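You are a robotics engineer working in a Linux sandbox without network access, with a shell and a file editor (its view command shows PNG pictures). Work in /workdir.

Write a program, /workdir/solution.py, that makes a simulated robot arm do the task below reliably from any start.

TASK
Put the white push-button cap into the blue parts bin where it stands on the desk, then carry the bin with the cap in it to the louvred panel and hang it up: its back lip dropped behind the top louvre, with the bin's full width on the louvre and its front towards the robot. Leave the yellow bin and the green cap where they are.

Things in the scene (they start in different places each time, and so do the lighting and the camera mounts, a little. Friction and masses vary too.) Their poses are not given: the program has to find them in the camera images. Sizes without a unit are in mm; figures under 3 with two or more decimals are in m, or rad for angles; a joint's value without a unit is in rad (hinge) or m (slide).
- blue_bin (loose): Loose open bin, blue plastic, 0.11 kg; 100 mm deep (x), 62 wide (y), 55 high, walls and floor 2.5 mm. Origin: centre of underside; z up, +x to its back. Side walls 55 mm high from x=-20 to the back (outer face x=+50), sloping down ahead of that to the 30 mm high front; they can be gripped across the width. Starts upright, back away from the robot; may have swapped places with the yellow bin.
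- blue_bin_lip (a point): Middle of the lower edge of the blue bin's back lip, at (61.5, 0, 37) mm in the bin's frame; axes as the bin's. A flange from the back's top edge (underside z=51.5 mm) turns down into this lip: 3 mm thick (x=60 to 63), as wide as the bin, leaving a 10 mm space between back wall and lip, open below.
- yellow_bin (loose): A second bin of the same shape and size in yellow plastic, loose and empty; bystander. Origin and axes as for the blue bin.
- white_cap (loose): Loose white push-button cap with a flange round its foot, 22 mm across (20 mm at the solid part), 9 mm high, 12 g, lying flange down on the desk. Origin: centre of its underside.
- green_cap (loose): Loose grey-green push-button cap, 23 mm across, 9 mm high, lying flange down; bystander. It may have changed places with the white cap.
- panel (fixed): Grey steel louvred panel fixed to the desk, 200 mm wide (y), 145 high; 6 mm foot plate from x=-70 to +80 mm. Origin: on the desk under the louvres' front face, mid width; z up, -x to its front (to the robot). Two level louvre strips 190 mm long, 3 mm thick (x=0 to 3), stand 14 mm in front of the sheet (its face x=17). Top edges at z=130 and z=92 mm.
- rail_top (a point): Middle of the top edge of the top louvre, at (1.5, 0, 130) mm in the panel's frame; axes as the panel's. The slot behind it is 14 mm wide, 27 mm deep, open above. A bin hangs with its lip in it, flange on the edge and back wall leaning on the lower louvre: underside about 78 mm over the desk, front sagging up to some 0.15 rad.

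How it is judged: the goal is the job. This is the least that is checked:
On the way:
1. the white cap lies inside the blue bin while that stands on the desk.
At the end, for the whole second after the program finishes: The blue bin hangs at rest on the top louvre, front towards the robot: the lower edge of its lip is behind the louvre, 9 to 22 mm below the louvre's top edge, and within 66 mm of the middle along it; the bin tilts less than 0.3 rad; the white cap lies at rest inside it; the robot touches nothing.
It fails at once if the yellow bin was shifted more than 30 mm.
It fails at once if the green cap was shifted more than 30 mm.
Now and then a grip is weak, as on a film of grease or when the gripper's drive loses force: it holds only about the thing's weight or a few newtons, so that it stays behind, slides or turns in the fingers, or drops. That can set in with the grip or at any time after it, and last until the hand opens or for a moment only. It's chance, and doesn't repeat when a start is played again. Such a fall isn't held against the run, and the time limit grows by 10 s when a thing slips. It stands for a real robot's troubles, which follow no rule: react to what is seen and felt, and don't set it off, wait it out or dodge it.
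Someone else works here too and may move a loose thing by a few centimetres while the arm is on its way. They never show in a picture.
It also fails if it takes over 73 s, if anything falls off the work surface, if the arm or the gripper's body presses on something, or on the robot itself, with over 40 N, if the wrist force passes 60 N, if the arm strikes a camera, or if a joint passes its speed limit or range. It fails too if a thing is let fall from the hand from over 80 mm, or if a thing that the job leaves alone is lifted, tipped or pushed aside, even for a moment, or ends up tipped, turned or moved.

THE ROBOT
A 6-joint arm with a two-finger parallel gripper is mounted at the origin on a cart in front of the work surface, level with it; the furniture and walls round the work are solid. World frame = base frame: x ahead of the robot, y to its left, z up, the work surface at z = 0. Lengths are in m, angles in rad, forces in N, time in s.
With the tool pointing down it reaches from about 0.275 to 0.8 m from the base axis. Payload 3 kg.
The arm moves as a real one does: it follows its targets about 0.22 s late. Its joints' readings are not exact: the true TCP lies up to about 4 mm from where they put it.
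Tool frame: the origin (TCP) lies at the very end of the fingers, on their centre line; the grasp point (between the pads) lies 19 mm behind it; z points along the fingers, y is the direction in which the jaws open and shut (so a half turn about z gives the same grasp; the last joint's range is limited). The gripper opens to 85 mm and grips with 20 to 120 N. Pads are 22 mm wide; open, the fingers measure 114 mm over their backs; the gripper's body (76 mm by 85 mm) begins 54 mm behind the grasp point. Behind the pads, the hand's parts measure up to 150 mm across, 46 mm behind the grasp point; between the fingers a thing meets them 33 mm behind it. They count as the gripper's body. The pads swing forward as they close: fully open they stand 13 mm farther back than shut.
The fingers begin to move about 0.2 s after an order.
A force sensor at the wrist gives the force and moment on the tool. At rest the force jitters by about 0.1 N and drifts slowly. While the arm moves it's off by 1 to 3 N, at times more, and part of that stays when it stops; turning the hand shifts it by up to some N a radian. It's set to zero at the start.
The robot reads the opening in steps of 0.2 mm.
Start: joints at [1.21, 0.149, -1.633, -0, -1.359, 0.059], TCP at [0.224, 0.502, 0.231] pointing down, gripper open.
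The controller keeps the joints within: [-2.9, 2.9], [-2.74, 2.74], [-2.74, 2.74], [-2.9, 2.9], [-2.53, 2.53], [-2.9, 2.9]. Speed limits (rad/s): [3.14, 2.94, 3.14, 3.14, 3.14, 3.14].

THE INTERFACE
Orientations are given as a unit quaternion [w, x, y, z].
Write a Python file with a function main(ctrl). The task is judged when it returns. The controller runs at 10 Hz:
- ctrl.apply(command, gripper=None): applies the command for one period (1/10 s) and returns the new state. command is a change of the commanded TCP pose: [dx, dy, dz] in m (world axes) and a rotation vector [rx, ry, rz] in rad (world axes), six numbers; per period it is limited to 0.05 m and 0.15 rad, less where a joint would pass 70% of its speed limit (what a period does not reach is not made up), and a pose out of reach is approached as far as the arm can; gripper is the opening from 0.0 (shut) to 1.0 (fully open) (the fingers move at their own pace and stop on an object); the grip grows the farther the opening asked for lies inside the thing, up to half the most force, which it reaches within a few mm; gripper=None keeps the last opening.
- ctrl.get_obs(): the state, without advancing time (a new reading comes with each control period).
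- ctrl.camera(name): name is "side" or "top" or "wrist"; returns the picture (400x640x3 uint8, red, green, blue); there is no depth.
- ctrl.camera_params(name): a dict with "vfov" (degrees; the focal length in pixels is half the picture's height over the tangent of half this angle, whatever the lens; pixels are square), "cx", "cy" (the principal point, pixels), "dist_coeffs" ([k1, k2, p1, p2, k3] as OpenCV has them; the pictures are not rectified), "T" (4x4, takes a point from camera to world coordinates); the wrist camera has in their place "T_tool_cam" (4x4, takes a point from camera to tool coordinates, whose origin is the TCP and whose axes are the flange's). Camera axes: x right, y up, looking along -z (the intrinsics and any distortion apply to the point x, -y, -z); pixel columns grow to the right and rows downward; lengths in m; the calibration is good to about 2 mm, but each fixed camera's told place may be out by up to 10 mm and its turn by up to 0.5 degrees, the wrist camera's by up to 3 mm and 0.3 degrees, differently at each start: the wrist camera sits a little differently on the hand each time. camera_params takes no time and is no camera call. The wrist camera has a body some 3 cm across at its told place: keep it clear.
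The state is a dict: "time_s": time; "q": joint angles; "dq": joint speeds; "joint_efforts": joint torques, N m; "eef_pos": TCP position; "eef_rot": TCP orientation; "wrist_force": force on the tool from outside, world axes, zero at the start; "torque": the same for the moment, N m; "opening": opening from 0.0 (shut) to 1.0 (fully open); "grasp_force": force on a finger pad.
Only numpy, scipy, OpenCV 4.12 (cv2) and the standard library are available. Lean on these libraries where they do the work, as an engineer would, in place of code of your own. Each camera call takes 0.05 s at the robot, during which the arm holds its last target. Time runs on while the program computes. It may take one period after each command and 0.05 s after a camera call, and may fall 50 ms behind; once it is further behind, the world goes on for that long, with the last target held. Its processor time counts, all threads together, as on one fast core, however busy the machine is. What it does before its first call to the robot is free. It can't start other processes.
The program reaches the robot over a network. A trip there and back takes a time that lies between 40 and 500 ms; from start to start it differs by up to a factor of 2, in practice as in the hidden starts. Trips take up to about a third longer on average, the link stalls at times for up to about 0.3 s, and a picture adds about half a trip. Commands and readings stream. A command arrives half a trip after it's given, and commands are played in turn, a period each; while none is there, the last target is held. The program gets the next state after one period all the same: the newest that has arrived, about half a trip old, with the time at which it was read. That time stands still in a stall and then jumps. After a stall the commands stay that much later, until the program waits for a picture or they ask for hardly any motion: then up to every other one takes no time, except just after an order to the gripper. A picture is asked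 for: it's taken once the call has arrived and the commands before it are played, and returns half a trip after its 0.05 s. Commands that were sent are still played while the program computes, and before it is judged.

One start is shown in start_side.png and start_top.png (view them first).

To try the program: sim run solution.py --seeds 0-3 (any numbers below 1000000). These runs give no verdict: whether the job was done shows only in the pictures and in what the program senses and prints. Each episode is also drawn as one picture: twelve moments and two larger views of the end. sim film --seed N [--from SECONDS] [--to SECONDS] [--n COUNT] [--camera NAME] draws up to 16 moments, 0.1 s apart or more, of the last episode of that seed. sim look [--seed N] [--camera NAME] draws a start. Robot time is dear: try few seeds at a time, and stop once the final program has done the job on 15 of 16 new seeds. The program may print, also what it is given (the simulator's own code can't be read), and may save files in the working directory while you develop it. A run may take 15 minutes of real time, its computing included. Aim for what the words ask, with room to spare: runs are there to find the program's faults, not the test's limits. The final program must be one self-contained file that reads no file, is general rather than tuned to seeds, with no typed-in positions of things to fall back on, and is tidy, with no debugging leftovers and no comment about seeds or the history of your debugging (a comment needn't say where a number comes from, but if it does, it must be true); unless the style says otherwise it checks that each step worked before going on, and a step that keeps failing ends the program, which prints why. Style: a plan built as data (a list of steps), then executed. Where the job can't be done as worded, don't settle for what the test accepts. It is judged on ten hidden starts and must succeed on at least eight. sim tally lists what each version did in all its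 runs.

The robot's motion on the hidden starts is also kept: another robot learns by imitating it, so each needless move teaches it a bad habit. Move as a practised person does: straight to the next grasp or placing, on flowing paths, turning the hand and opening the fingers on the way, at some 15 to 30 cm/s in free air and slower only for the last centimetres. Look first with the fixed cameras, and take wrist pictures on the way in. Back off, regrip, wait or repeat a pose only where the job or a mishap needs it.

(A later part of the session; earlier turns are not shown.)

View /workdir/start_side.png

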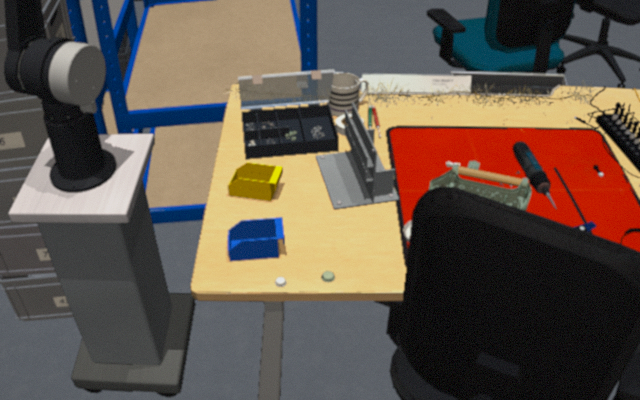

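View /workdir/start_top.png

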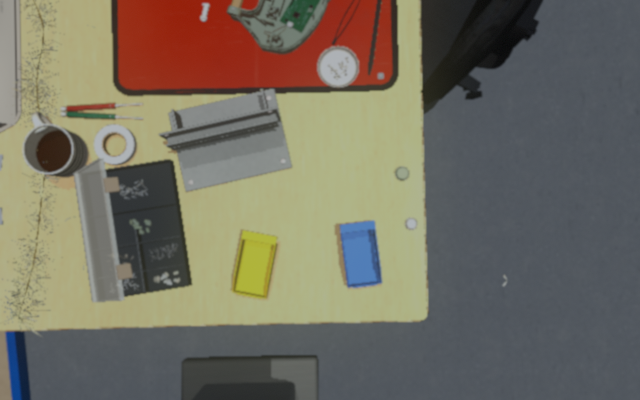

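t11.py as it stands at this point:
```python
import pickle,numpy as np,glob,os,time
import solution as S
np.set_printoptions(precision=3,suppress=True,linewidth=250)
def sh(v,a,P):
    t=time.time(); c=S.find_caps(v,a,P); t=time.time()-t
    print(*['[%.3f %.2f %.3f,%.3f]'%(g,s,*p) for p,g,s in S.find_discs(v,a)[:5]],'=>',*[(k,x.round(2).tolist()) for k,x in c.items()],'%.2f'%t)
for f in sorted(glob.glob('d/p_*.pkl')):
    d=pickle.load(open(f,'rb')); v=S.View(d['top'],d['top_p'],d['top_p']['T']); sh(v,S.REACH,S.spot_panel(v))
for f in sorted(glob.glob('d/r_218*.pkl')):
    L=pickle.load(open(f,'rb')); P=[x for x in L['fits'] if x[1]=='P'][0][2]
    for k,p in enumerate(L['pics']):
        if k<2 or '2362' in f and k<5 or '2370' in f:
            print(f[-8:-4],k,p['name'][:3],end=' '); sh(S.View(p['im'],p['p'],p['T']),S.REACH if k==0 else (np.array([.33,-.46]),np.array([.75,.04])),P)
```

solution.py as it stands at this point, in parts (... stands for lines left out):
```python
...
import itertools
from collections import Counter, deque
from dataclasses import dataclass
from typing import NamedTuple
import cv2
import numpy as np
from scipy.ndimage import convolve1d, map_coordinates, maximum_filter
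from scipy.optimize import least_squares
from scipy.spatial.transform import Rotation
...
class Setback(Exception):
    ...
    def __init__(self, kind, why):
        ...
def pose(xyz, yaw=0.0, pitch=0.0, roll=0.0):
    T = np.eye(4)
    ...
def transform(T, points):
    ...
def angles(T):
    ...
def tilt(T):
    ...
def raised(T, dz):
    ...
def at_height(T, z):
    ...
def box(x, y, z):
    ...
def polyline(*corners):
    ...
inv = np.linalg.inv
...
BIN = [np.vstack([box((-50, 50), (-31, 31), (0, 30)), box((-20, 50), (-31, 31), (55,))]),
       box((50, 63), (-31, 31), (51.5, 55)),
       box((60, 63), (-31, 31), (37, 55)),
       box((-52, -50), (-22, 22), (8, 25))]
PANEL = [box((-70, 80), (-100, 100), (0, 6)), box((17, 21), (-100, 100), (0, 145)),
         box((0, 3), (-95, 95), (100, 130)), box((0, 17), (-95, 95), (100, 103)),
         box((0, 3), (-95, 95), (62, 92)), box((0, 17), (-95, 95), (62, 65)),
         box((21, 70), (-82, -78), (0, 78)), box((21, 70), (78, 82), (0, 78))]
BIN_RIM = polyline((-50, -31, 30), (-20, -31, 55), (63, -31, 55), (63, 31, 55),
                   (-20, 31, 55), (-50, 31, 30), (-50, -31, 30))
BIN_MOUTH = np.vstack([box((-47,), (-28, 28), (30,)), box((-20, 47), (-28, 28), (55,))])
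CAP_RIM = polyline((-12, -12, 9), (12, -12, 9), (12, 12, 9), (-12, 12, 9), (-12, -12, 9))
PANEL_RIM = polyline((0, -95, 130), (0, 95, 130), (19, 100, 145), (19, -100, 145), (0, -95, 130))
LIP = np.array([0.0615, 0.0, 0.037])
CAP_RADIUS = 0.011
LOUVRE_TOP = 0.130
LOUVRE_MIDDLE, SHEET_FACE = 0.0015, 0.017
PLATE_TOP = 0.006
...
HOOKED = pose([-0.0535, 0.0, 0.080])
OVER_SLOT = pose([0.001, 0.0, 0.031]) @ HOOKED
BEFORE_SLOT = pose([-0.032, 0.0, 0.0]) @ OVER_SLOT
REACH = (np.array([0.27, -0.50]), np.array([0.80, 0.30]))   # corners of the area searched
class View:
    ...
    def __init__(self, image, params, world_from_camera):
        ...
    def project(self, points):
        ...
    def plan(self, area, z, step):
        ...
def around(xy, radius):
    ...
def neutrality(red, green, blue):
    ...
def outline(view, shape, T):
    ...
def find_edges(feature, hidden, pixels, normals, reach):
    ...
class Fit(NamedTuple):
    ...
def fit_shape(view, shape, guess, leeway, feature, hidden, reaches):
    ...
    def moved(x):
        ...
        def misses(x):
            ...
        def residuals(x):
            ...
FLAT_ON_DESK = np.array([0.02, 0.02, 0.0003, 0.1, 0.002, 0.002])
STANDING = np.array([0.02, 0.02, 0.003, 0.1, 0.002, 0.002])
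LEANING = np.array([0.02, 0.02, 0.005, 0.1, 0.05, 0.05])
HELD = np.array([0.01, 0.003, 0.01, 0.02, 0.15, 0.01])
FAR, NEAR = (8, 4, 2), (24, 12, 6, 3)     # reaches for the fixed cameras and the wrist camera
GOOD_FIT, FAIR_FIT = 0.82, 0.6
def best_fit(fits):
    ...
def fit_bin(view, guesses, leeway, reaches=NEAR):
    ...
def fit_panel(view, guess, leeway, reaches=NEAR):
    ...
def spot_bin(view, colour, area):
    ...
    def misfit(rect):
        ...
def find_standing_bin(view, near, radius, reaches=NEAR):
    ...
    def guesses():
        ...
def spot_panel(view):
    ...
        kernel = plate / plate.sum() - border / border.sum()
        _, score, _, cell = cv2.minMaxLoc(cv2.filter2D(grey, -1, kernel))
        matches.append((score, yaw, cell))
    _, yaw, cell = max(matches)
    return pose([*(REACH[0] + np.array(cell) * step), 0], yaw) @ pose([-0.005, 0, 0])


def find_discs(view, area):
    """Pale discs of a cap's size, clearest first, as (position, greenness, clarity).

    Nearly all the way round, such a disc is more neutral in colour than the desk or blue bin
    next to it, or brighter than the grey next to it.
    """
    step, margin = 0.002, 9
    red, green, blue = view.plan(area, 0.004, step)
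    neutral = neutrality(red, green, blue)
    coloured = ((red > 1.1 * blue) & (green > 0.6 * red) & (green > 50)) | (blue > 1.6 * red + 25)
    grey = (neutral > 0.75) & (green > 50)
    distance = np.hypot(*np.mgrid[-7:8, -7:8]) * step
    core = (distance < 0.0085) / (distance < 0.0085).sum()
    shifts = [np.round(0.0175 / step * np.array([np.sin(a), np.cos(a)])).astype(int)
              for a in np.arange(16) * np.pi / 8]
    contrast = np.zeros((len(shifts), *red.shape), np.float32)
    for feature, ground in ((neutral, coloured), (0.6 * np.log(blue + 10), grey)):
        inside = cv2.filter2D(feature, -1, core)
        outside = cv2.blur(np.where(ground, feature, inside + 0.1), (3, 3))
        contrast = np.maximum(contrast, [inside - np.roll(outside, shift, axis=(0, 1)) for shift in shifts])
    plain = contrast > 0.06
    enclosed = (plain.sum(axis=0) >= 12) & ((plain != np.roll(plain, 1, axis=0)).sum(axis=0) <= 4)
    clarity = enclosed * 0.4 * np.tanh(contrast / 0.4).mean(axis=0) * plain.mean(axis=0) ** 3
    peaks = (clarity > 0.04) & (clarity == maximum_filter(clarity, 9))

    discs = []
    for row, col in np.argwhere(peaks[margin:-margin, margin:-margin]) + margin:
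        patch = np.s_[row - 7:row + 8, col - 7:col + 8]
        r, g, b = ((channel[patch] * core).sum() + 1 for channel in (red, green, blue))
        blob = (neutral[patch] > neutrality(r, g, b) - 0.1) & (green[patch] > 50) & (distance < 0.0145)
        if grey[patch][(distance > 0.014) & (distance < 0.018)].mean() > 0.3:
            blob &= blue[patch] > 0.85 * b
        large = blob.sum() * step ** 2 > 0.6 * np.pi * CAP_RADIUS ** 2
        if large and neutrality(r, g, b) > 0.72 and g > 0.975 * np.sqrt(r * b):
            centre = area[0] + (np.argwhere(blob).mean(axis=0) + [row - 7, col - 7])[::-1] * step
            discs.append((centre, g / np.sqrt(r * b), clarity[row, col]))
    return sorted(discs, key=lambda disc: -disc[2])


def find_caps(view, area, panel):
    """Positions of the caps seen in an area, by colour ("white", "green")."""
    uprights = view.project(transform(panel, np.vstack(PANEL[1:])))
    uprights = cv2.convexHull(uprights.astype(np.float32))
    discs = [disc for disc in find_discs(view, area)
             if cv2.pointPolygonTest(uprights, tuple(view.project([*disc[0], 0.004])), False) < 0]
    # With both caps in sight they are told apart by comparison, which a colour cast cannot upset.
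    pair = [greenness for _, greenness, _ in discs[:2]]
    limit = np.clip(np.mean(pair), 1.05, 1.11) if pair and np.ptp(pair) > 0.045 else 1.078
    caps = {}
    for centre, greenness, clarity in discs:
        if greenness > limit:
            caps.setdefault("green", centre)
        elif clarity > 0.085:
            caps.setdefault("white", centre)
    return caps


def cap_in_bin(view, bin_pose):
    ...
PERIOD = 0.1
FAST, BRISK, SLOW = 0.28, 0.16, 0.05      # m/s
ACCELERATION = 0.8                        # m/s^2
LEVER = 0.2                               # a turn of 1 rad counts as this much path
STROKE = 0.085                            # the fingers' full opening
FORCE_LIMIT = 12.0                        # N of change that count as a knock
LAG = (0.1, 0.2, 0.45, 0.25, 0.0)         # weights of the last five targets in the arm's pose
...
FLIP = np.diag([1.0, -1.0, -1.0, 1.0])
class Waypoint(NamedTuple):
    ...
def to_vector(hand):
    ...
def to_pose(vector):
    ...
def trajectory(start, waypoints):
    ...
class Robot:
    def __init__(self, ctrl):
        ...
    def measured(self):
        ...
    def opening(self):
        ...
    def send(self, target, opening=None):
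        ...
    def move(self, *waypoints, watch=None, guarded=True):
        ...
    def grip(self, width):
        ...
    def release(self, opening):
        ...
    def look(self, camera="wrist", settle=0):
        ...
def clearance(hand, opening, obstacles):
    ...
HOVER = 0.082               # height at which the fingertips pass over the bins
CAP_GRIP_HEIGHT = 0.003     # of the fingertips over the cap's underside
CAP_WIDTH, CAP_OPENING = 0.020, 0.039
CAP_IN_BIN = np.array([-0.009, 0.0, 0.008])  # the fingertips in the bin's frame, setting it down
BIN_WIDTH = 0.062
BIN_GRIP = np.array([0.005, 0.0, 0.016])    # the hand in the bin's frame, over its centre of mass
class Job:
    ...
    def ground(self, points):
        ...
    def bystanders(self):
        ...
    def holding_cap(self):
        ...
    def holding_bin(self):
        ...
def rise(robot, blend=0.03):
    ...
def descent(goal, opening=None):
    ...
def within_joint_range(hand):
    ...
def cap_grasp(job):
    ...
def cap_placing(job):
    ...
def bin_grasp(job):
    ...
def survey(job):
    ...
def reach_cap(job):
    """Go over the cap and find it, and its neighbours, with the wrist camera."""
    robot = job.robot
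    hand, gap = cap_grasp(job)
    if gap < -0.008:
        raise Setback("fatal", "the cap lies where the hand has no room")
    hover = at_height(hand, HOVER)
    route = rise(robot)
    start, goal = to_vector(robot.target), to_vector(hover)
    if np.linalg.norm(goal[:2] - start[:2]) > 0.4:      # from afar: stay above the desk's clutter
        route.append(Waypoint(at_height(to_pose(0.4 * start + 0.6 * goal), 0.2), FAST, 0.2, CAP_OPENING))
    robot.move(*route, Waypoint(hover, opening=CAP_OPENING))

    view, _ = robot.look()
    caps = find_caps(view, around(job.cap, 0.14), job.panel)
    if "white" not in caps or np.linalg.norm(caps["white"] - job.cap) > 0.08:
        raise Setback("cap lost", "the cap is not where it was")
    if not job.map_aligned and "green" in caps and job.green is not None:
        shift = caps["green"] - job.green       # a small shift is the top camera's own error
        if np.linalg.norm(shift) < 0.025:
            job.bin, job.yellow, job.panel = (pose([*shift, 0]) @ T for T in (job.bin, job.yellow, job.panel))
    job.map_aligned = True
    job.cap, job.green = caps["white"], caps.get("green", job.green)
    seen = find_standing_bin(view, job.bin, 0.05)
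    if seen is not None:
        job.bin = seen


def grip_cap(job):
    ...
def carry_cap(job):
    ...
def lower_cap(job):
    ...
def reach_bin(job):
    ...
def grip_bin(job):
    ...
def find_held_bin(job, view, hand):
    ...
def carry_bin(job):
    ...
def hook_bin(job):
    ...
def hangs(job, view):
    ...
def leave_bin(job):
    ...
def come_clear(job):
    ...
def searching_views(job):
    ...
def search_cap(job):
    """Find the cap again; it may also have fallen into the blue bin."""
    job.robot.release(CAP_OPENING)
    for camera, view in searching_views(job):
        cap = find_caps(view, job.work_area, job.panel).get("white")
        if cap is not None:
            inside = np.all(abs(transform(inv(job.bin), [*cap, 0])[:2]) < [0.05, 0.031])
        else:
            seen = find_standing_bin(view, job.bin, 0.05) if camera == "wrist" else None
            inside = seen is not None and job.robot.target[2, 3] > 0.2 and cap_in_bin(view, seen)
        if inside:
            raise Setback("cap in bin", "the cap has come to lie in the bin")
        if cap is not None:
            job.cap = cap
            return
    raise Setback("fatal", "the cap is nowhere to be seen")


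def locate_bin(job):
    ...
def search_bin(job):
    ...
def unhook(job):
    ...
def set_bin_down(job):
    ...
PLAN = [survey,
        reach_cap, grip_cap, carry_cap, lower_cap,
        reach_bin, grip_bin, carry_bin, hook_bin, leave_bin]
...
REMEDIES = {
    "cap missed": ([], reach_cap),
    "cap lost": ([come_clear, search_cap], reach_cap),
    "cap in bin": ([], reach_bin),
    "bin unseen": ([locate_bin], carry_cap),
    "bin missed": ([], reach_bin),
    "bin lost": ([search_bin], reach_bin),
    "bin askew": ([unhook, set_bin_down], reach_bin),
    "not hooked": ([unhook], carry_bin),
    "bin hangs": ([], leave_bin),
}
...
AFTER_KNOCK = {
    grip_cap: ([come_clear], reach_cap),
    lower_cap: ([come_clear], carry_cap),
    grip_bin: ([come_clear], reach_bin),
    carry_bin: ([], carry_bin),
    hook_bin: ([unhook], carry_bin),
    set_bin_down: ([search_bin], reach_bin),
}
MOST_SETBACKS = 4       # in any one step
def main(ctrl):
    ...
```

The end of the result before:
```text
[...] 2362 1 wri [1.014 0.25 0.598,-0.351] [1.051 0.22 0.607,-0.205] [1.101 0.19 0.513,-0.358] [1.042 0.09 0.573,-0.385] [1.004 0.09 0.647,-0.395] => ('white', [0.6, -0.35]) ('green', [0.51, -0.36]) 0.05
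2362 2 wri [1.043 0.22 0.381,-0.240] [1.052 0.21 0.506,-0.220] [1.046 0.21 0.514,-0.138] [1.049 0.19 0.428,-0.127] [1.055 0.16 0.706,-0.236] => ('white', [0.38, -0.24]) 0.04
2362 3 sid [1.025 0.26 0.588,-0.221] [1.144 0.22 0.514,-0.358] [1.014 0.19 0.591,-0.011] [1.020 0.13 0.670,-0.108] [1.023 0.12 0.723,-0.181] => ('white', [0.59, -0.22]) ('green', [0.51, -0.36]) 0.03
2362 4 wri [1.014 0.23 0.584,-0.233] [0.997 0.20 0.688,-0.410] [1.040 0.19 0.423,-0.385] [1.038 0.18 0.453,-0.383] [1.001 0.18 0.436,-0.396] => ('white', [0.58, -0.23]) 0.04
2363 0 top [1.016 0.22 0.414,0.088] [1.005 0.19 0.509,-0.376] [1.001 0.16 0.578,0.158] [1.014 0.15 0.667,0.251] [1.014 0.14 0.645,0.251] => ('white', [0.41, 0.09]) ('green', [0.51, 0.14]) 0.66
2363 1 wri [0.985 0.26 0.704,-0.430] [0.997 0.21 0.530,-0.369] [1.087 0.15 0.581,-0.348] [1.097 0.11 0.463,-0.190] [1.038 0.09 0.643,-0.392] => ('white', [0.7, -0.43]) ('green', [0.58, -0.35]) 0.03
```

```bash
cd /workdir; python3 - <<'E'
s=open('solution.py').read()
def rep(a,b):
    global s
    assert a in s,a
    s=s.replace(a,b)
a=s.index('def find_discs'); b=s.index('    # With both caps in sight')
s=s[:a]+'''def find_discs(view, area, on_grey):
    """Pale discs of a cap's size, clearest first, as (position, greenness, clarity).

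    Such a disc is more neutral in colour than the desk or blue bin round it or, with
    `on_grey`, brighter than its surroundings.  Something else may adjoin it on one side.
    """
    step, margin = 0.002, 9
    red, green, blue = view.plan(area, 0.004, step)
    if on_grey:
        feature = 0.6 * np.log(blue + 10)
        ground = green > 50
    else:
        feature = neutrality(red, green, blue)
        desk = (red > 1.1 * blue) & (green > 0.6 * red) & (green > 50)
        ground = desk | (blue > 1.6 * red + 25)
    distance = np.hypot(*np.mgrid[-7:8, -7:8]) * step
    core = (distance < 0.0085) / (distance < 0.0085).sum()
    inside = cv2.filter2D(feature, -1, core)
    outside = cv2.blur(np.where(ground, feature, inside + 0.1), (3, 3))
    shifts = [np.round(0.0175 / step * np.array([np.sin(a), np.cos(a)])).astype(int)
              for a in np.arange(16) * np.pi / 8]
    ring = np.array([np.roll(outside, shift, axis=(0, 1)) for shift in shifts])
    contrast = 0.4 * np.tanh(np.clip(inside - ring, 0, None) / 0.4)
    plain = contrast > 0.06
    enclosed = (plain.sum(axis=0) >= 12) & ((plain != np.roll(plain, 1, axis=0)).sum(axis=0) <= 2)
    clarity = enclosed * contrast.mean(axis=0) * plain.mean(axis=0) ** 3
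    peaks = (clarity > 0.04) & (clarity == maximum_filter(clarity, 9))

    discs = []
    for row, col in np.argwhere(peaks[margin:-margin, margin:-margin]) + margin:
        patch = np.s_[row - 7:row + 8, col - 7:col + 8]
        r, g, b = ((channel[patch] * core).sum() + 1 for channel in (red, green, blue))
        level = (inside[row, col] + np.median(ring[:, row, col])) / 2
        blob = (feature[patch] > level) & (green[patch] > 50) & (distance < 0.0145)
        large = blob.sum() * step ** 2 > 0.64 * np.pi * CAP_RADIUS ** 2
        if large and neutrality(r, g, b) > 0.72 and g > 0.975 * np.sqrt(r * b):
            centre = area[0] + (np.argwhere(blob).mean(axis=0) + [row - 7, col - 7])[::-1] * step
            discs.append((centre, g / np.sqrt(r * b), clarity[row, col]))
    return sorted(discs, key=lambda disc: -disc[2])


def find_caps(view, area, panel, on_plate=False):
    """Positions of the caps seen in an area, by colour ("white", "green").

    With `on_plate` they are looked for on and beside the front of the panel's foot plate.
    """
    uprights = view.project(transform(panel, np.vstack(PANEL[1:])))
    uprights = cv2.convexHull(uprights.astype(np.float32))
    discs = []
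    for disc in find_discs(view, area, on_plate):
        spot = [*disc[0], 0.004]
        x, y, _ = transform(inv(panel), spot)
        hidden = cv2.pointPolygonTest(uprights, tuple(view.project(spot)), False) > 0
        if not hidden and (not on_plate or (-0.09 < x < 0 and abs(y) < 0.12)):
            discs.append(disc)
'''+s[b:]
rep('''        elif clarity > 0.085:
            caps.setdefault("white", centre)
    return caps
''','''        elif clarity > 0.085:
            caps.setdefault("white", centre)
    return caps
''')
rep('''    caps = find_caps(view, around(job.cap, 0.14), job.panel)
''','''    caps = find_caps(view, around(job.cap, 0.14), job.panel)
    if "white" not in caps:
        caps = find_caps(view, around(job.cap, 0.06), job.panel, on_plate=True)
''')
rep('''        cap = find_caps(view, job.work_area, job.panel).get("white")
''','''        cap = find_caps(view, job.work_area, job.panel).get("white")
        if cap is None:
            cap = find_caps(view, job.work_area, job.panel, on_plate=True).get("white")
''')
open('solution.py','w').write(s)
t=open('t11.py').read()
t=t.replace("S.find_discs(v,a)","S.find_discs(v,a,False)").replace("'%.2f'%t)","'plate',[(k,x.round(2).tolist()) for k,x in S.find_caps(v,a,P,True).items()])").replace("k<2 or","k<4 and '_2181' in f or k<2 or")
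open('t11.py','w').write(t)
E
OPENBLAS_NUM_THREADS=1 python3 t11.py | cut -c1-220
```

```text
[1.030 0.23 0.589,-0.357] [1.114 0.12 0.514,-0.369] => ('white', [0.59, -0.36]) ('green', [0.51, -0.37]) plate []
[1.011 0.24 0.502,-0.346] [1.103 0.14 0.590,-0.350] [1.017 0.10 0.669,0.241] [1.015 0.06 0.751,-0.013] => ('white', [0.5, -0.35]) ('green', [0.59, -0.35]) plate []
[1.020 0.22 0.595,-0.343] [1.100 0.18 0.527,-0.336] => ('white', [0.6, -0.34]) ('green', [0.53, -0.34]) plate [('white', [0.66, 0.02])]
[1.009 0.20 0.583,-0.319] [1.105 0.10 0.531,-0.345] [1.015 0.08 0.671,0.264] => ('white', [0.58, -0.32]) ('green', [0.53, -0.35]) plate []
[1.024 0.22 0.515,-0.364] [1.114 0.17 0.576,-0.339] => ('white', [0.51, -0.36]) ('green', [0.58, -0.34]) plate []
[1.011 0.21 0.601,-0.334] [1.112 0.09 0.516,-0.348] [1.024 0.08 0.681,0.259] => ('white', [0.6, -0.33]) ('green', [0.52, -0.35]) plate []
[1.025 0.23 0.587,-0.357] [1.112 0.17 0.502,-0.369] [1.034 0.07 0.615,0.260] => ('white', [0.59, -0.36]) ('green', [0.5, -0.37]) plate []
[1.005 0.21 0.504,-0.358] [1.112 0.10 0.588,-0.375] [1.027 0.09 0.611,0.268] [1.011 0.07 0.670,0.235] => ('white', [0.5, -0.36]) ('green', [0.59, -0.38]) plate []
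[1.038 0.25 0.504,-0.347] [1.128 0.18 0.586,-0.352] [1.044 0.07 0.616,0.259] [1.043 0.07 0.670,0.238] [1.047 0.05 0.721,0.028] => ('white', [0.5, -0.35]) ('green', [0.59, -0.35]) plate []
[1.026 0.23 0.502,-0.364] [1.113 0.15 0.579,-0.370] [1.044 0.04 0.703,0.046] => ('white', [0.5, -0.36]) ('green', [0.58, -0.37]) plate []
[1.035 0.23 0.580,-0.347] [1.129 0.18 0.502,-0.359] => ('white', [0.58, -0.35]) ('green', [0.5, -0.36]) plate []
[1.032 0.21 0.511,-0.370] [1.120 0.19 0.594,-0.354] [1.016 0.07 0.416,0.043] [1.042 0.06 0.680,0.238] [1.035 0.06 0.697,0.274] => ('white', [0.51, -0.37]) ('green', [0.59, -0.35]) plate []
[1.039 0.25 0.527,-0.330] [1.116 0.20 0.604,-0.325] [1.038 0.08 0.679,0.262] => ('white', [0.53, -0.33]) ('green', [0.6, -0.32]) plate []
[1.008 0.20 0.609,-0.357] [1.105 0.09 0.514,-0.360] => ('white', [0.61, -0.36]) ('green', [0.51, -0.36]) plate []
[1.005 0.17 0.492,-0.373] [1.109 0.09 0.569,-0.346] => ('white', [0.49, -0.37]) ('green', [0.57, -0.35]) plate []
[1.005 0.19 0.596,-0.341] [1.108 0.09 0.498,-0.361] => ('white', [0.6, -0.34]) ('green', [0.5, -0.36]) plate []
[1.014 0.19 0.523,-0.364] [1.116 0.08 0.590,-0.339] => ('white', [0.52, -0.36]) ('green', [0.59, -0.34]) plate []
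[1.026 0.23 0.519,-0.337] [1.113 0.18 0.581,-0.348] [1.040 0.06 0.675,0.260] => ('white', [0.52, -0.34]) ('green', [0.58, -0.35]) plate []
[1.011 0.23 0.508,-0.357] [1.111 0.15 0.590,-0.340] [1.030 0.09 0.675,0.253] [1.018 0.08 0.666,0.246] [1.066 0.05 0.725,0.075] => ('white', [0.51, -0.36]) ('green', [0.59, -0.34]) plate []
[1.017 0.23 0.584,-0.352] [1.108 0.16 0.520,-0.344] [1.018 0.08 0.673,0.258] => ('white', [0.58, -0.35]) ('green', [0.52, -0.34]) plate []
[1.007 0.17 0.505,-0.367] [1.012 0.07 0.666,0.230] => ('white', [0.51, -0.37]) plate []
[1.022 0.23 0.505,-0.354] [1.106 0.17 0.579,-0.357] => ('white', [0.5, -0.35]) ('green', [0.58, -0.36]) plate []
[1.044 0.22 0.582,-0.371] [1.115 0.16 0.493,-0.350] => ('white', [0.58, -0.37]) ('green', [0.49, -0.35]) plate []
[1.024 0.23 0.514,-0.340] [1.115 0.19 0.593,-0.332] => ('white', [0.51, -0.34]) ('green', [0.59, -0.33]) plate []
1846 0 top [1.020 0.22 0.496,-0.371] [1.109 0.19 0.581,-0.342] => ('white', [0.5, -0.37]) ('green', [0.58, -0.34]) plate []
1846 1 wri [1.005 0.24 0.509,-0.370] [1.092 0.22 0.592,-0.342] [0.984 0.09 0.700,-0.432] => ('white', [0.51, -0.37]) ('green', [0.59, -0.34]) plate []
1849 0 top [1.025 0.23 0.594,-0.326] [1.107 0.17 0.521,-0.352] => ('white', [0.59, -0.33]) ('green', [0.52, -0.35]) plate []
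1849 1 wri [1.014 0.24 0.596,-0.335] [1.097 0.20 0.523,-0.361] [1.015 0.07 0.628,-0.204] => ('white', [0.6, -0.34]) ('green', [0.52, -0.36]) plate [('white', [0.67, -0.21])]
1850 0 top [1.007 0.20 0.508,-0.352] [1.108 0.11 0.603,-0.353] [1.019 0.07 0.672,0.252] [1.021 0.07 0.619,0.274] => ('white', [0.51, -0.35]) ('green', [0.6, -0.35]) plate []
1850 1 wri [1.004 0.23 0.509,-0.359] [1.090 0.17 0.603,-0.359] => ('white', [0.51, -0.36]) ('green', [0.6, -0.36]) plate []
1851 0 top [1.030 0.23 0.522,-0.341] [1.107 0.17 0.591,-0.336] => ('white', [0.52, -0.34]) ('green', [0.59, -0.34]) plate []
1851 1 wri [1.098 0.18 0.585,-0.340] [1.012 0.12 0.498,-0.372] => ('green', [0.58, -0.34]) ('white', [0.5, -0.37]) plate []
1883 0 top [1.015 0.13 0.528,-0.370] => ('white', [0.53, -0.37]) plate []
1883 1 top [1.015 0.13 0.528,-0.370] => ('white', [0.53, -0.37]) plate []
1889 0 top [1.064 0.24 0.520,-0.339] [1.127 0.15 0.585,-0.363] => ('white', [0.52, -0.34]) ('green', [0.58, -0.36]) plate []
1889 1 wri [1.038 0.24 0.530,-0.343] [1.118 0.18 0.595,-0.367] [1.019 0.06 0.485,-0.374] => ('white', [0.53, -0.34]) ('green', [0.6, -0.37]) plate []
1889 2 wri => plate [('white', [0.61, -0.21])]
1889 3 wri [1.032 0.37 0.425,-0.081] [1.049 0.16 0.609,-0.167] [1.084 0.14 0.407,-0.395] [1.032 0.11 0.616,-0.216] => ('white', [0.43, -0.08]) ('green', [0.41, -0.4]) plate []
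1886 0 top [1.010 0.20 0.515,-0.350] [1.113 0.10 0.579,-0.365] [1.040 0.09 0.605,0.270] [1.021 0.08 0.663,0.237] => ('white', [0.52, -0.35]) ('green', [0.58, -0.37]) plate []
1886 1 wri [1.016 0.24 0.541,-0.346] [1.006 0.19 0.716,-0.193] [1.013 0.16 0.599,-0.187] [1.098 0.15 0.584,-0.357] [1.007 0.10 0.662,-0.185] => ('white', [0.54, -0.35]) ('green', [0.58, -0.36]) plate []
1886 2 wri [1.016 0.11 0.600,-0.083] [1.032 0.07 0.682,-0.188] => ('white', [0.6, -0.08]) plate []
1886 3 wri [0.999 0.35 0.419,-0.253] [1.100 0.14 0.582,-0.355] [1.011 0.13 0.654,-0.391] => ('white', [0.42, -0.25]) ('green', [0.58, -0.35]) plate []
1892 0 top [1.030 0.23 0.530,-0.332] [1.122 0.18 0.599,-0.339] [1.055 0.05 0.716,0.051] => ('white', [0.53, -0.33]) ('green', [0.6, -0.34]) plate []
1892 1 wri [1.023 0.25 0.558,-0.327] [1.122 0.22 0.598,-0.350] [1.012 0.06 0.495,-0.375] => ('white', [0.56, -0.33]) ('green', [0.6, -0.35]) plate []
1892 2 wri => plate []
1892 3 wri [1.024 0.37 0.444,-0.073] [1.049 0.19 0.413,-0.394] [1.015 0.15 0.600,-0.007] [1.037 0.14 0.600,0.006] [1.018 0.09 0.627,-0.152] => ('white', [0.44, -0.07]) plate []
1916 0 top [1.032 0.22 0.599,-0.335] [1.113 0.14 0.526,-0.338] => ('white', [0.6, -0.34]) ('green', [0.53, -0.34]) plate []
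1916 1 wri [1.025 0.26 0.589,-0.344] [1.100 0.19 0.517,-0.347] [0.997 0.08 0.547,-0.365] [1.021 0.07 0.408,-0.394] => ('white', [0.59, -0.34]) ('green', [0.52, -0.35]) plate []
1916 2 wri => plate []
1916 3 wri [1.018 0.37 0.425,-0.068] [1.018 0.15 0.376,-0.389] [1.032 0.14 0.586,-0.057] [0.992 0.09 0.370,-0.007] [1.033 0.08 0.595,-0.116] => ('white', [0.43, -0.07]) plate []
1928 0 top [1.015 0.24 0.594,-0.328] [1.106 0.15 0.515,-0.337] => ('white', [0.59, -0.33]) ('green', [0.52, -0.34]) plate []
1928 1 wri [1.010 0.27 0.585,-0.333] [1.097 0.20 0.507,-0.342] [1.017 0.07 0.518,-0.392] [1.018 0.04 0.468,-0.396] [1.016 0.04 0.701,-0.416] => ('white', [0.58, -0.33]) ('green', [0.51, -0.34]) plate []
1928 2 wri [1.009 0.09 0.727,-0.210] => ('white', [0.73, -0.21]) plate []
1928 3 wri [1.011 0.38 0.438,-0.057] [0.994 0.21 0.594,-0.148] [1.013 0.18 0.598,-0.109] [1.003 0.14 0.596,-0.129] [0.996 0.06 0.401,0.020] => ('white', [0.44, -0.06]) plate []
1925 0 top [1.028 0.20 0.499,-0.385] [1.113 0.18 0.578,-0.370] => ('white', [0.5, -0.39]) ('green', [0.58, -0.37]) plate []
1925 1 wri [1.017 0.23 0.482,-0.358] [1.104 0.20 0.580,-0.358] => ('white', [0.48, -0.36]) ('green', [0.58, -0.36]) plate []
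1925 2 wri => plate [('white', [0.62, -0.18])]
1925 3 wri [1.013 0.36 0.429,-0.096] [0.998 0.16 0.587,-0.059] [1.030 0.14 0.496,-0.392] [1.000 0.09 0.648,-0.184] [1.003 0.05 0.359,-0.060] => ('white', [0.43, -0.1]) plate []
1943 0 top [1.000 0.19 0.580,-0.360] [1.103 0.05 0.507,-0.371] => ('white', [0.58, -0.36]) ('green', [0.51, -0.37]) plate []
1943 1 wri [1.019 0.25 0.582,-0.355] [1.108 0.18 0.511,-0.366] [1.043 0.15 0.653,-0.219] [1.050 0.14 0.663,-0.220] [1.031 0.11 0.600,-0.212] => ('white', [0.58, -0.35]) ('green', [0.51, -0.37]) plate [('white', [0.6, -0.
1943 2 wri => plate [('white', [0.61, -0.16])]
1943 3 wri [1.017 0.37 0.432,-0.061] [1.034 0.11 0.434,-0.393] [1.024 0.11 0.589,-0.040] [1.008 0.07 0.363,-0.015] => ('white', [0.43, -0.06]) plate []
2366 0 top [1.020 0.20 0.518,-0.357] [1.120 0.10 0.599,-0.366] [1.034 0.10 0.681,0.249] => ('white', [0.52, -0.36]) ('green', [0.6, -0.37]) plate []
2366 1 wri [1.017 0.26 0.623,-0.231] [1.024 0.25 0.510,-0.340] [1.103 0.16 0.590,-0.367] [1.041 0.08 0.709,-0.424] => ('white', [0.62, -0.23]) ('green', [0.59, -0.37]) plate [('white', [0.62, -0.23])]
2370 0 top [1.006 0.14 0.528,-0.343] [1.008 0.07 0.673,0.270] => ('white', [0.53, -0.34]) plate []
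2370 1 wri [1.001 0.20 0.528,-0.359] [0.985 0.07 0.702,-0.420] [1.097 0.04 0.584,-0.367] => ('white', [0.53, -0.36]) ('green', [0.58, -0.37]) plate []
2370 2 wri [1.013 0.09 0.469,-0.088] => ('white', [0.47, -0.09]) plate [('white', [0.61, -0.16])]
2370 3 wri [1.006 0.38 0.438,-0.060] [1.043 0.13 0.588,0.007] [1.002 0.11 0.398,-0.225] [1.154 0.11 0.522,-0.310] [1.030 0.08 0.634,-0.172] => ('white', [0.44, -0.06]) ('green', [0.52, -0.31]) plate []
2370 4 wri [1.019 0.12 0.502,-0.119] [1.018 0.07 0.501,0.014] [1.112 0.06 0.480,-0.027] [1.003 0.06 0.448,-0.192] => ('white', [0.5, -0.12]) ('green', [0.48, -0.03]) plate []
2370 5 wri [1.007 0.08 0.493,0.016] [1.114 0.08 0.479,-0.029] => ('green', [0.48, -0.03]) plate [('white', [0.62, -0.18])]
2370 6 wri [1.033 0.12 0.680,-0.280] [1.004 0.06 0.442,-0.188] => plate [('white', [0.62, -0.18])]
2370 7 wri [1.125 0.11 0.503,-0.311] [1.004 0.07 0.444,-0.184] => ('green', [0.5, -0.31]) plate [('white', [0.62, -0.18])]
2362 0 top [1.016 0.24 0.590,-0.357] [1.103 0.18 0.503,-0.364] => ('white', [0.59, -0.36]) ('green', [0.5, -0.36]) plate []
2362 1 wri [1.014 0.25 0.598,-0.351] [1.101 0.19 0.513,-0.358] => ('white', [0.6, -0.35]) ('green', [0.51, -0.36]) plate []
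2362 2 wri => plate []
2362 3 sid [1.025 0.26 0.588,-0.221] [1.144 0.22 0.514,-0.358] => ('white', [0.59, -0.22]) ('green', [0.51, -0.36]) plate [('white', [0.59, -0.22])]
2362 4 wri [1.014 0.23 0.584,-0.232] [1.004 0.13 0.425,-0.394] [1.005 0.09 0.446,-0.393] [1.017 0.09 0.585,-0.060] [1.000 0.07 0.540,-0.253] => ('white', [0.58, -0.23]) plate [('white', [0.61, -0.07])]
2363 0 top [1.004 0.18 0.509,-0.375] [1.098 0.13 0.579,-0.352] [1.012 0.09 0.616,0.268] [1.039 0.08 0.681,0.256] [1.010 0.07 0.673,0.250] => ('white', [0.51, -0.37]) ('green', [0.58, -0.35]) plate []
2363 1 wri [0.998 0.20 0.530,-0.367] [1.087 0.15 0.581,-0.348] => ('white', [0.53, -0.37]) ('green', [0.58, -0.35]) plate []
```

```bash
cd /workdir; cat > t12.py <<'E'
import pickle,numpy as np,glob,os,cv2
import solution as S
out=[]
for f in sorted(glob.glob('d/r_21[78]*.pkl')):
    L=pickle.load(open(f,'rb')); P=[x for x in L['fits'] if x[1]=='P'][-1][2]
    for k,p in enumerate(L['pics']):
        if k==0 or k>3 and '2370' not in f and '2362' not in f: continue
        v=S.View(p['im'],p['p'],p['T']); a=(np.array([.33,-.46]),np.array([.75,.04]))
        for m in (False,True):
            c=S.find_caps(v,a,P,m).get('white')
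            D=S.find_discs(v,a,m)
            for q,g,s in D:
                if s>.085 and g<1.078 and (not m and not (s>.19 and k!=2 and (q[1]<-.3 or k==3 and s>.3)) or m and c is not None and np.allclose(c,q)):
                    im=cv2.merge(v.plan(S.around(q,.03),.004,.0005)[::-1])[:120,:120].astype('u1').copy()
                    cv2.putText(im,'%s%.2f %d'%('P' if m else '',s,k),(2,12),0,.45,(0,0,255),1); out.append(im)
print(len(out)); out=out[:160]
while len(out)%16: out.append(out[0]*0)
cv2.imwrite('z.png',np.vstack([np.hstack(out[i:i+16]) for i in range(0,len(out),16)]))
E
OPENBLAS_NUM_THREADS=1 python3 t12.py
```

View /workdir/z.png

```text
124
```

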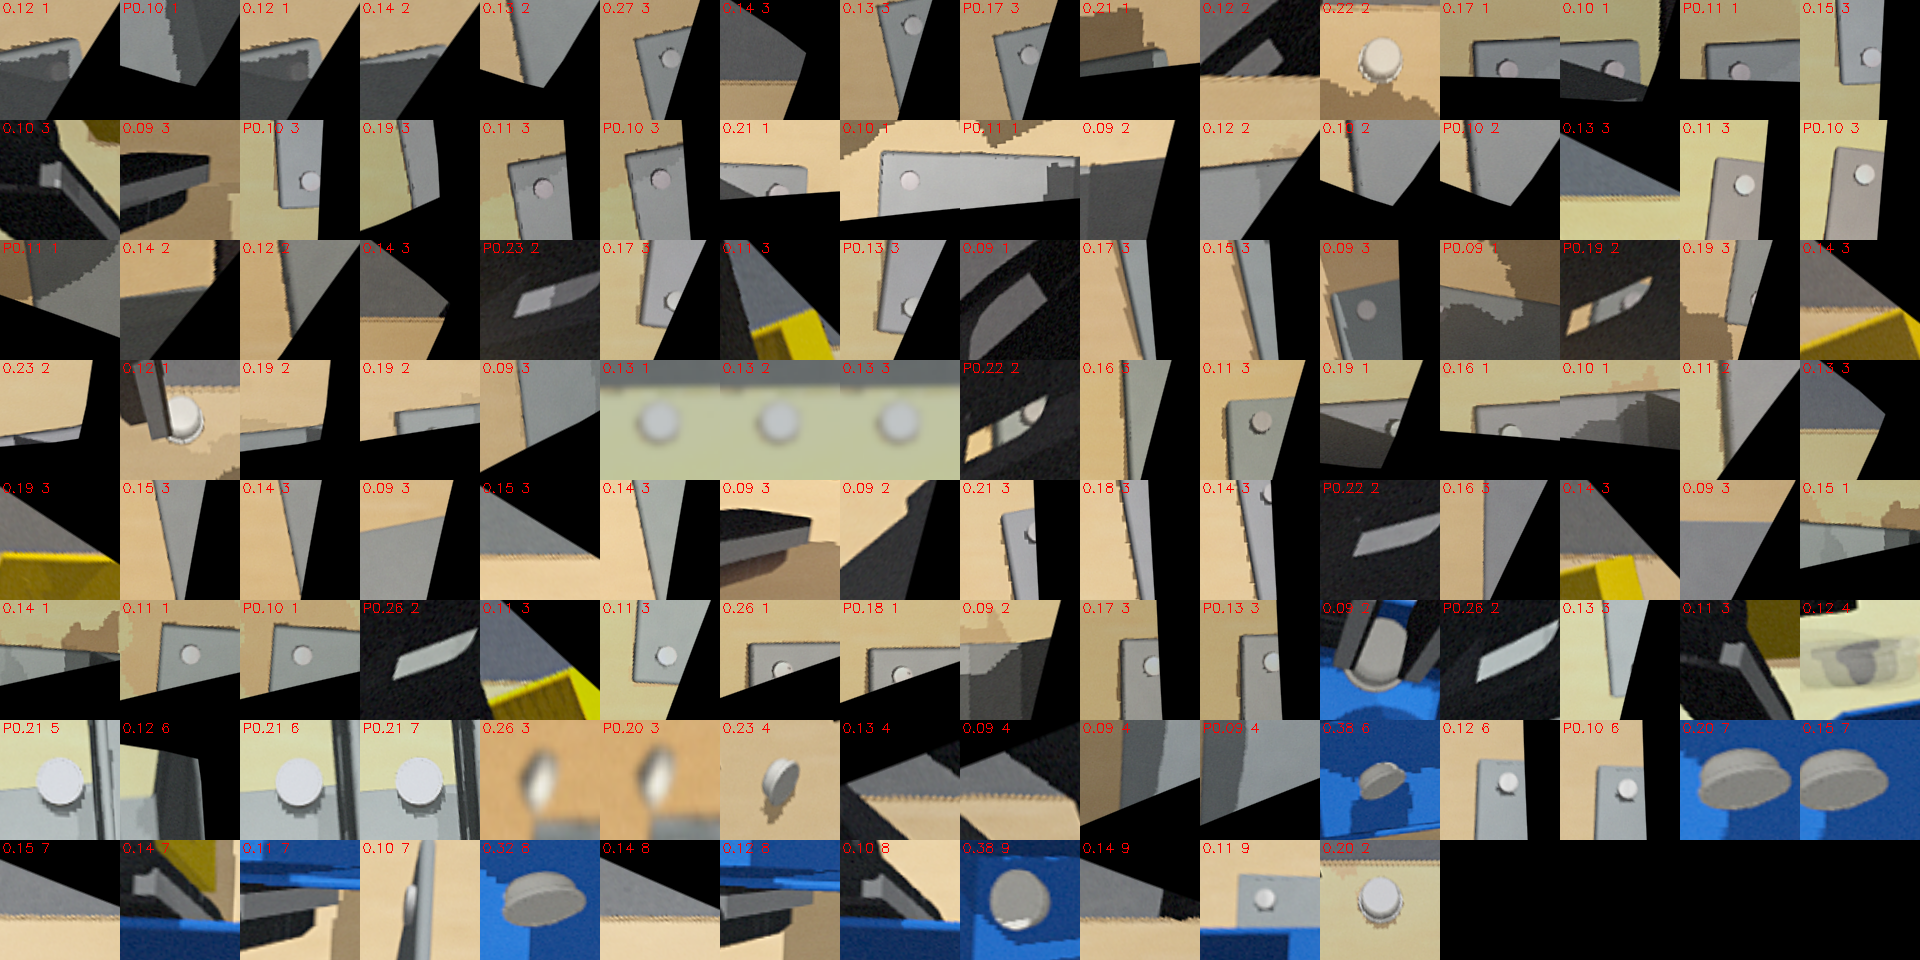

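```bash
cd /workdir; python3 - <<'E'
s=open('solution.py').read()
def rep(a,b):
    global s
    assert a in s,a
    s=s.replace(a,b)
rep("np.where(ground, feature, inside + 0.1)","np.where(ground, feature, feature.max())")
rep("(plain.sum(axis=0) >= 12)","(plain.sum(axis=0) >= 11)")
rep("contrast.mean(axis=0) * plain.mean(axis=0) ** 3","contrast.mean(axis=0) * plain.mean(axis=0) ** 2")
rep("(red > 1.1 * blue)","(red > 1.15 * blue)")
rep('''        if not hidden and (not on_plate or (-0.09 < x < 0 and abs(y) < 0.12)):
''','''        margin = 0.02 if on_plate else 0.002
        if not hidden and on_plate == (-0.07 - margin < x < 0.08 and abs(y) < 0.1 + margin):
''')
rep("looked for on and beside the front of the panel's foot plate.","looked for on the panel's foot plate, otherwise off it.")
rep("clarity > 0.085","clarity > 0.075")
open('solution.py','w').write(s)
t=open('t12.py').read()
t=t.replace("s>.085 and g<1.078 and (not m and","s>.075 and g<1.078 and (not m and c is not None and np.allclose(c,q) and")
open('t12.py','w').write(t)
E
OPENBLAS_NUM_THREADS=1 python3 t12.py;OPENBLAS_NUM_THREADS=1 python3 t11.py | grep -v ' [23] wri' | cut -c1-170 
```

View /workdir/z.png

```text
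23
[1.030 0.23 0.589,-0.357] [1.114 0.12 0.514,-0.369] [1.061 0.04 0.629,0.009] => ('white', [0.59, -0.36]) ('green', [0.51, -0.37]) plate [('white', [0.68, -0.0])]
[1.011 0.24 0.502,-0.346] [1.103 0.14 0.590,-0.350] [1.025 0.06 0.615,-0.021] [1.036 0.05 0.622,-0.202] [1.044 0.04 0.386,0.200] => ('white', [0.5, -0.35]) ('green', [0.5
[1.020 0.22 0.595,-0.343] [1.100 0.18 0.527,-0.336] [1.047 0.05 0.736,0.013] [1.049 0.05 0.588,-0.159] [1.045 0.05 0.696,0.034] => ('white', [0.6, -0.34]) ('green', [0.53
[1.009 0.20 0.583,-0.319] [1.105 0.10 0.531,-0.345] [1.052 0.05 0.708,-0.003] => ('white', [0.58, -0.32]) ('green', [0.53, -0.35]) plate []
[1.024 0.22 0.515,-0.364] [1.114 0.17 0.576,-0.339] [1.048 0.05 0.715,0.041] [1.056 0.05 0.618,0.036] [1.054 0.05 0.715,-0.166] => ('white', [0.51, -0.36]) ('green', [0.5
[1.011 0.21 0.601,-0.334] [1.112 0.09 0.516,-0.348] [1.086 0.04 0.715,0.097] => ('white', [0.6, -0.33]) ('green', [0.52, -0.35]) plate [('white', [0.67, 0.08])]
[1.025 0.23 0.587,-0.357] [1.112 0.17 0.502,-0.369] [1.032 0.06 0.615,-0.240] [1.034 0.06 0.618,-0.059] [1.041 0.04 0.384,0.201] => ('white', [0.59, -0.36]) ('green', [0.
[1.005 0.21 0.504,-0.358] [1.112 0.10 0.588,-0.375] [1.061 0.05 0.728,-0.006] [1.062 0.04 0.388,0.198] [1.075 0.04 0.596,-0.017] => ('white', [0.5, -0.36]) ('green', [0.5
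[1.038 0.25 0.504,-0.347] [1.128 0.18 0.586,-0.352] [1.028 0.07 0.609,-0.168] [1.035 0.06 0.620,0.013] [1.052 0.06 0.722,0.029] => ('white', [0.5, -0.35]) ('green', [0.59
[1.026 0.23 0.502,-0.364] [1.113 0.15 0.579,-0.370] [1.044 0.06 0.703,0.046] [1.034 0.05 0.381,0.192] [1.044 0.05 0.590,-0.152] => ('white', [0.5, -0.36]) ('green', [0.58
[1.035 0.23 0.580,-0.347] [1.129 0.18 0.502,-0.359] [1.043 0.06 0.600,-0.181] [1.053 0.05 0.598,-0.000] [1.057 0.05 0.697,0.017] => ('white', [0.58, -0.35]) ('green', [0.
[1.032 0.21 0.511,-0.370] [1.120 0.19 0.594,-0.354] [1.054 0.06 0.712,-0.046] [1.051 0.06 0.722,-0.226] [1.056 0.05 0.580,-0.053] => ('white', [0.51, -0.37]) ('green', [0
[1.039 0.25 0.527,-0.330] [1.116 0.20 0.604,-0.325] [1.048 0.06 0.698,0.067] [1.051 0.05 0.568,-0.113] [1.051 0.05 0.697,-0.142] => ('white', [0.53, -0.33]) ('green', [0.
[1.008 0.20 0.609,-0.357] [1.105 0.09 0.514,-0.360] [1.055 0.05 0.720,-0.032] => ('white', [0.61, -0.36]) ('green', [0.51, -0.36]) plate []
[1.005 0.17 0.492,-0.373] [1.109 0.09 0.569,-0.346] => ('white', [0.49, -0.37]) ('green', [0.57, -0.35]) plate []
[1.005 0.19 0.596,-0.341] [1.108 0.09 0.498,-0.361] => ('white', [0.6, -0.34]) ('green', [0.5, -0.36]) plate []
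[1.014 0.19 0.523,-0.364] [1.116 0.08 0.590,-0.339] => ('white', [0.52, -0.36]) ('green', [0.59, -0.34]) plate []
[1.026 0.23 0.519,-0.337] [1.113 0.18 0.581,-0.348] [1.043 0.06 0.713,-0.020] [1.042 0.06 0.603,-0.212] [1.047 0.05 0.614,-0.030] => ('white', [0.52, -0.34]) ('green', [0
[1.011 0.23 0.508,-0.357] [1.111 0.15 0.590,-0.340] [1.026 0.06 0.718,0.069] [1.055 0.05 0.600,-0.117] [1.048 0.04 0.382,0.211] => ('white', [0.51, -0.36]) ('green', [0.5
[1.017 0.23 0.584,-0.352] [1.108 0.16 0.520,-0.344] [1.022 0.06 0.724,0.049] [1.040 0.05 0.733,-0.154] [1.042 0.04 0.635,0.050] => ('white', [0.58, -0.35]) ('green', [0.5
[1.007 0.17 0.505,-0.367] [1.104 0.04 0.581,-0.378] => ('white', [0.51, -0.37]) ('green', [0.58, -0.38]) plate []
[1.022 0.23 0.505,-0.354] [1.106 0.17 0.579,-0.357] [1.024 0.06 0.601,-0.215] [1.037 0.05 0.594,-0.034] [1.042 0.04 0.381,0.201] => ('white', [0.5, -0.35]) ('green', [0.5
[1.044 0.22 0.582,-0.371] [1.115 0.16 0.493,-0.350] [1.047 0.05 0.612,-0.036] [1.042 0.05 0.377,0.205] [1.055 0.05 0.590,-0.217] => ('white', [0.58, -0.37]) ('green', [0.
[1.024 0.23 0.514,-0.340] [1.115 0.19 0.593,-0.332] [1.042 0.05 0.602,-0.217] [1.042 0.05 0.730,-0.235] [1.038 0.05 0.414,0.060] => ('white', [0.51, -0.34]) ('green', [0.
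1846 0 top [1.020 0.22 0.496,-0.371] [1.109 0.19 0.581,-0.342] [1.039 0.06 0.681,-0.195] [1.040 0.06 0.593,0.011] [1.044 0.06 0.553,-0.166] => ('white', [0.5, -0.37]) ('g
1846 1 wri [1.005 0.24 0.509,-0.370] [1.092 0.22 0.592,-0.342] => ('white', [0.51, -0.37]) ('green', [0.59, -0.34]) plate []
1849 0 top [1.025 0.23 0.594,-0.326] [1.107 0.17 0.521,-0.352] [1.042 0.05 0.725,0.006] [1.040 0.05 0.624,-0.195] [1.046 0.05 0.596,-0.015] => ('white', [0.59, -0.33]) ('
1849 1 wri [1.014 0.24 0.596,-0.335] [1.097 0.20 0.523,-0.361] [1.029 0.06 0.626,-0.205] => ('white', [0.6, -0.34]) ('green', [0.52, -0.36]) plate [('white', [0.67, -0.21
1850 0 top [1.007 0.20 0.508,-0.352] [1.108 0.11 0.603,-0.353] [1.019 0.05 0.692,0.074] [1.042 0.05 0.700,0.078] [1.053 0.04 0.576,-0.109] => ('white', [0.51, -0.35]) ('g
1850 1 wri [1.004 0.23 0.509,-0.359] [1.090 0.17 0.603,-0.359] => ('white', [0.51, -0.36]) ('green', [0.6, -0.36]) plate []
1851 0 top [1.030 0.23 0.522,-0.341] [1.107 0.17 0.591,-0.336] [1.051 0.05 0.734,0.071] [1.048 0.05 0.614,-0.127] [1.049 0.04 0.743,-0.142] => ('white', [0.52, -0.34]) ('
1851 1 wri [1.098 0.18 0.585,-0.340] [1.011 0.13 0.497,-0.372] => ('green', [0.58, -0.34]) ('white', [0.5, -0.37]) plate []
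1883 0 top [1.015 0.13 0.528,-0.370] => ('white', [0.53, -0.37]) plate []
1883 1 top [1.015 0.13 0.528,-0.370] => ('white', [0.53, -0.37]) plate []
1889 0 top [1.064 0.24 0.520,-0.339] [1.127 0.15 0.585,-0.363] [1.062 0.05 0.608,-0.031] [1.070 0.05 0.598,-0.212] => ('white', [0.52, -0.34]) ('green', [0.58, -0.36]) pl
1889 1 wri [1.038 0.24 0.530,-0.343] [1.118 0.18 0.595,-0.367] [1.019 0.08 0.485,-0.374] [1.062 0.05 0.608,-0.215] => ('white', [0.53, -0.34]) ('green', [0.6, -0.37]) pla
1886 0 top [1.010 0.20 0.515,-0.350] [1.113 0.10 0.579,-0.365] => ('white', [0.52, -0.35]) ('green', [0.58, -0.37]) plate []
1886 1 wri [1.016 0.24 0.541,-0.346] [1.098 0.15 0.584,-0.357] [1.012 0.06 0.673,-0.404] => ('white', [0.54, -0.35]) ('green', [0.58, -0.36]) plate []
1892 0 top [1.030 0.23 0.530,-0.332] [1.122 0.18 0.599,-0.339] [1.055 0.07 0.716,0.051] [1.037 0.06 0.706,0.045] [1.039 0.06 0.709,-0.159] => ('white', [0.53, -0.33]) ('g
1892 1 wri [1.023 0.25 0.558,-0.327] [1.122 0.22 0.598,-0.350] [1.012 0.08 0.495,-0.375] => ('white', [0.56, -0.33]) ('green', [0.6, -0.35]) plate []
1916 0 top [1.032 0.22 0.599,-0.335] [1.113 0.14 0.526,-0.338] [1.042 0.06 0.706,0.070] [1.031 0.05 0.393,0.218] [1.064 0.04 0.586,-0.103] => ('white', [0.6, -0.34]) ('gr
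1916 1 wri [1.025 0.26 0.589,-0.344] [1.100 0.19 0.517,-0.347] [1.021 0.08 0.408,-0.394] [1.003 0.08 0.548,-0.363] => ('white', [0.59, -0.34]) ('green', [0.52, -0.35]) pl
1928 0 top [1.015 0.24 0.594,-0.328] [1.106 0.15 0.515,-0.337] [0.998 0.05 0.726,0.032] [1.040 0.05 0.639,0.036] [1.039 0.04 0.394,0.221] => ('white', [0.59, -0.33]) ('gr
1928 1 wri [1.010 0.27 0.585,-0.333] [1.098 0.20 0.507,-0.342] => ('white', [0.58, -0.33]) ('green', [0.51, -0.34]) plate []
1925 0 top [1.028 0.20 0.499,-0.385] [1.113 0.18 0.578,-0.370] [1.011 0.07 0.717,-0.013] [1.016 0.07 0.681,0.004] [1.018 0.06 0.720,-0.194] => ('white', [0.5, -0.39]) ('g
1925 1 wri [1.017 0.23 0.482,-0.358] [1.104 0.20 0.580,-0.358] => ('white', [0.48, -0.36]) ('green', [0.58, -0.36]) plate []
1943 0 top [1.000 0.19 0.580,-0.360] [1.103 0.06 0.507,-0.371] [1.077 0.04 0.720,-0.034] => ('white', [0.58, -0.36]) ('green', [0.51, -0.37]) plate []
1943 1 wri [1.019 0.25 0.582,-0.355] [1.108 0.18 0.511,-0.366] [1.048 0.06 0.598,-0.220] => ('white', [0.58, -0.35]) ('green', [0.51, -0.37]) plate []
2366 0 top [1.020 0.20 0.518,-0.357] [1.120 0.10 0.599,-0.366] [1.061 0.05 0.628,-0.046] [1.063 0.04 0.400,0.213] => ('white', [0.52, -0.36]) ('green', [0.6, -0.37]) plat
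2366 1 wri [1.024 0.25 0.510,-0.340] [1.103 0.16 0.590,-0.367] [1.047 0.05 0.616,-0.231] => ('white', [0.51, -0.34]) ('green', [0.59, -0.37]) plate []
2370 0 top [1.006 0.14 0.528,-0.343] => ('white', [0.53, -0.34]) plate []
2370 1 wri [1.001 0.20 0.528,-0.359] [1.097 0.04 0.584,-0.367] => ('white', [0.53, -0.36]) ('green', [0.58, -0.37]) plate []
2370 4 wri [1.025 0.10 0.503,-0.119] [1.048 0.08 0.578,-0.117] [1.041 0.08 0.585,-0.019] [1.113 0.07 0.481,-0.026] [1.007 0.06 0.501,0.014] => ('white', [0.5, -0.12]) ('g
2370 5 wri [1.114 0.09 0.479,-0.029] [1.060 0.08 0.577,-0.119] [1.045 0.08 0.585,-0.019] [1.006 0.07 0.498,0.013] [1.061 0.05 0.673,-0.315] => ('green', [0.48, -0.03]) pl
2370 6 wri [1.038 0.08 0.585,-0.018] [1.057 0.07 0.578,-0.121] [1.034 0.06 0.590,0.017] => plate [('white', [0.62, -0.18])]
2370 7 wri [1.045 0.08 0.585,-0.017] [1.051 0.07 0.577,-0.121] [1.009 0.04 0.622,-0.182] => plate [('white', [0.62, -0.18])]
2362 0 top [1.016 0.24 0.590,-0.357] [1.103 0.18 0.503,-0.364] [1.015 0.07 0.706,-0.012] [1.023 0.06 0.584,-0.196] [1.025 0.06 0.576,-0.016] => ('white', [0.59, -0.36]) (
2362 1 wri [1.014 0.25 0.598,-0.351] [1.101 0.19 0.513,-0.358] => ('white', [0.6, -0.35]) ('green', [0.51, -0.36]) plate []
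2362 3 sid [1.025 0.26 0.588,-0.221] [1.144 0.22 0.514,-0.358] [1.025 0.08 0.587,-0.007] [1.027 0.07 0.725,-0.187] => ('white', [0.59, -0.22]) ('green', [0.51, -0.36]) pl
2362 4 wri [1.014 0.23 0.584,-0.232] [1.029 0.05 0.590,-0.192] => ('white', [0.58, -0.23]) plate []
2363 0 top [1.006 0.17 0.509,-0.375] [1.098 0.13 0.579,-0.352] [1.045 0.05 0.705,0.029] => ('white', [0.51, -0.37]) ('green', [0.58, -0.35]) plate []
2363 1 wri [0.998 0.20 0.530,-0.367] [1.087 0.15 0.581,-0.348] [1.087 0.05 0.507,-0.287] => ('white', [0.53, -0.37]) ('green', [0.58, -0.35]) plate []
```

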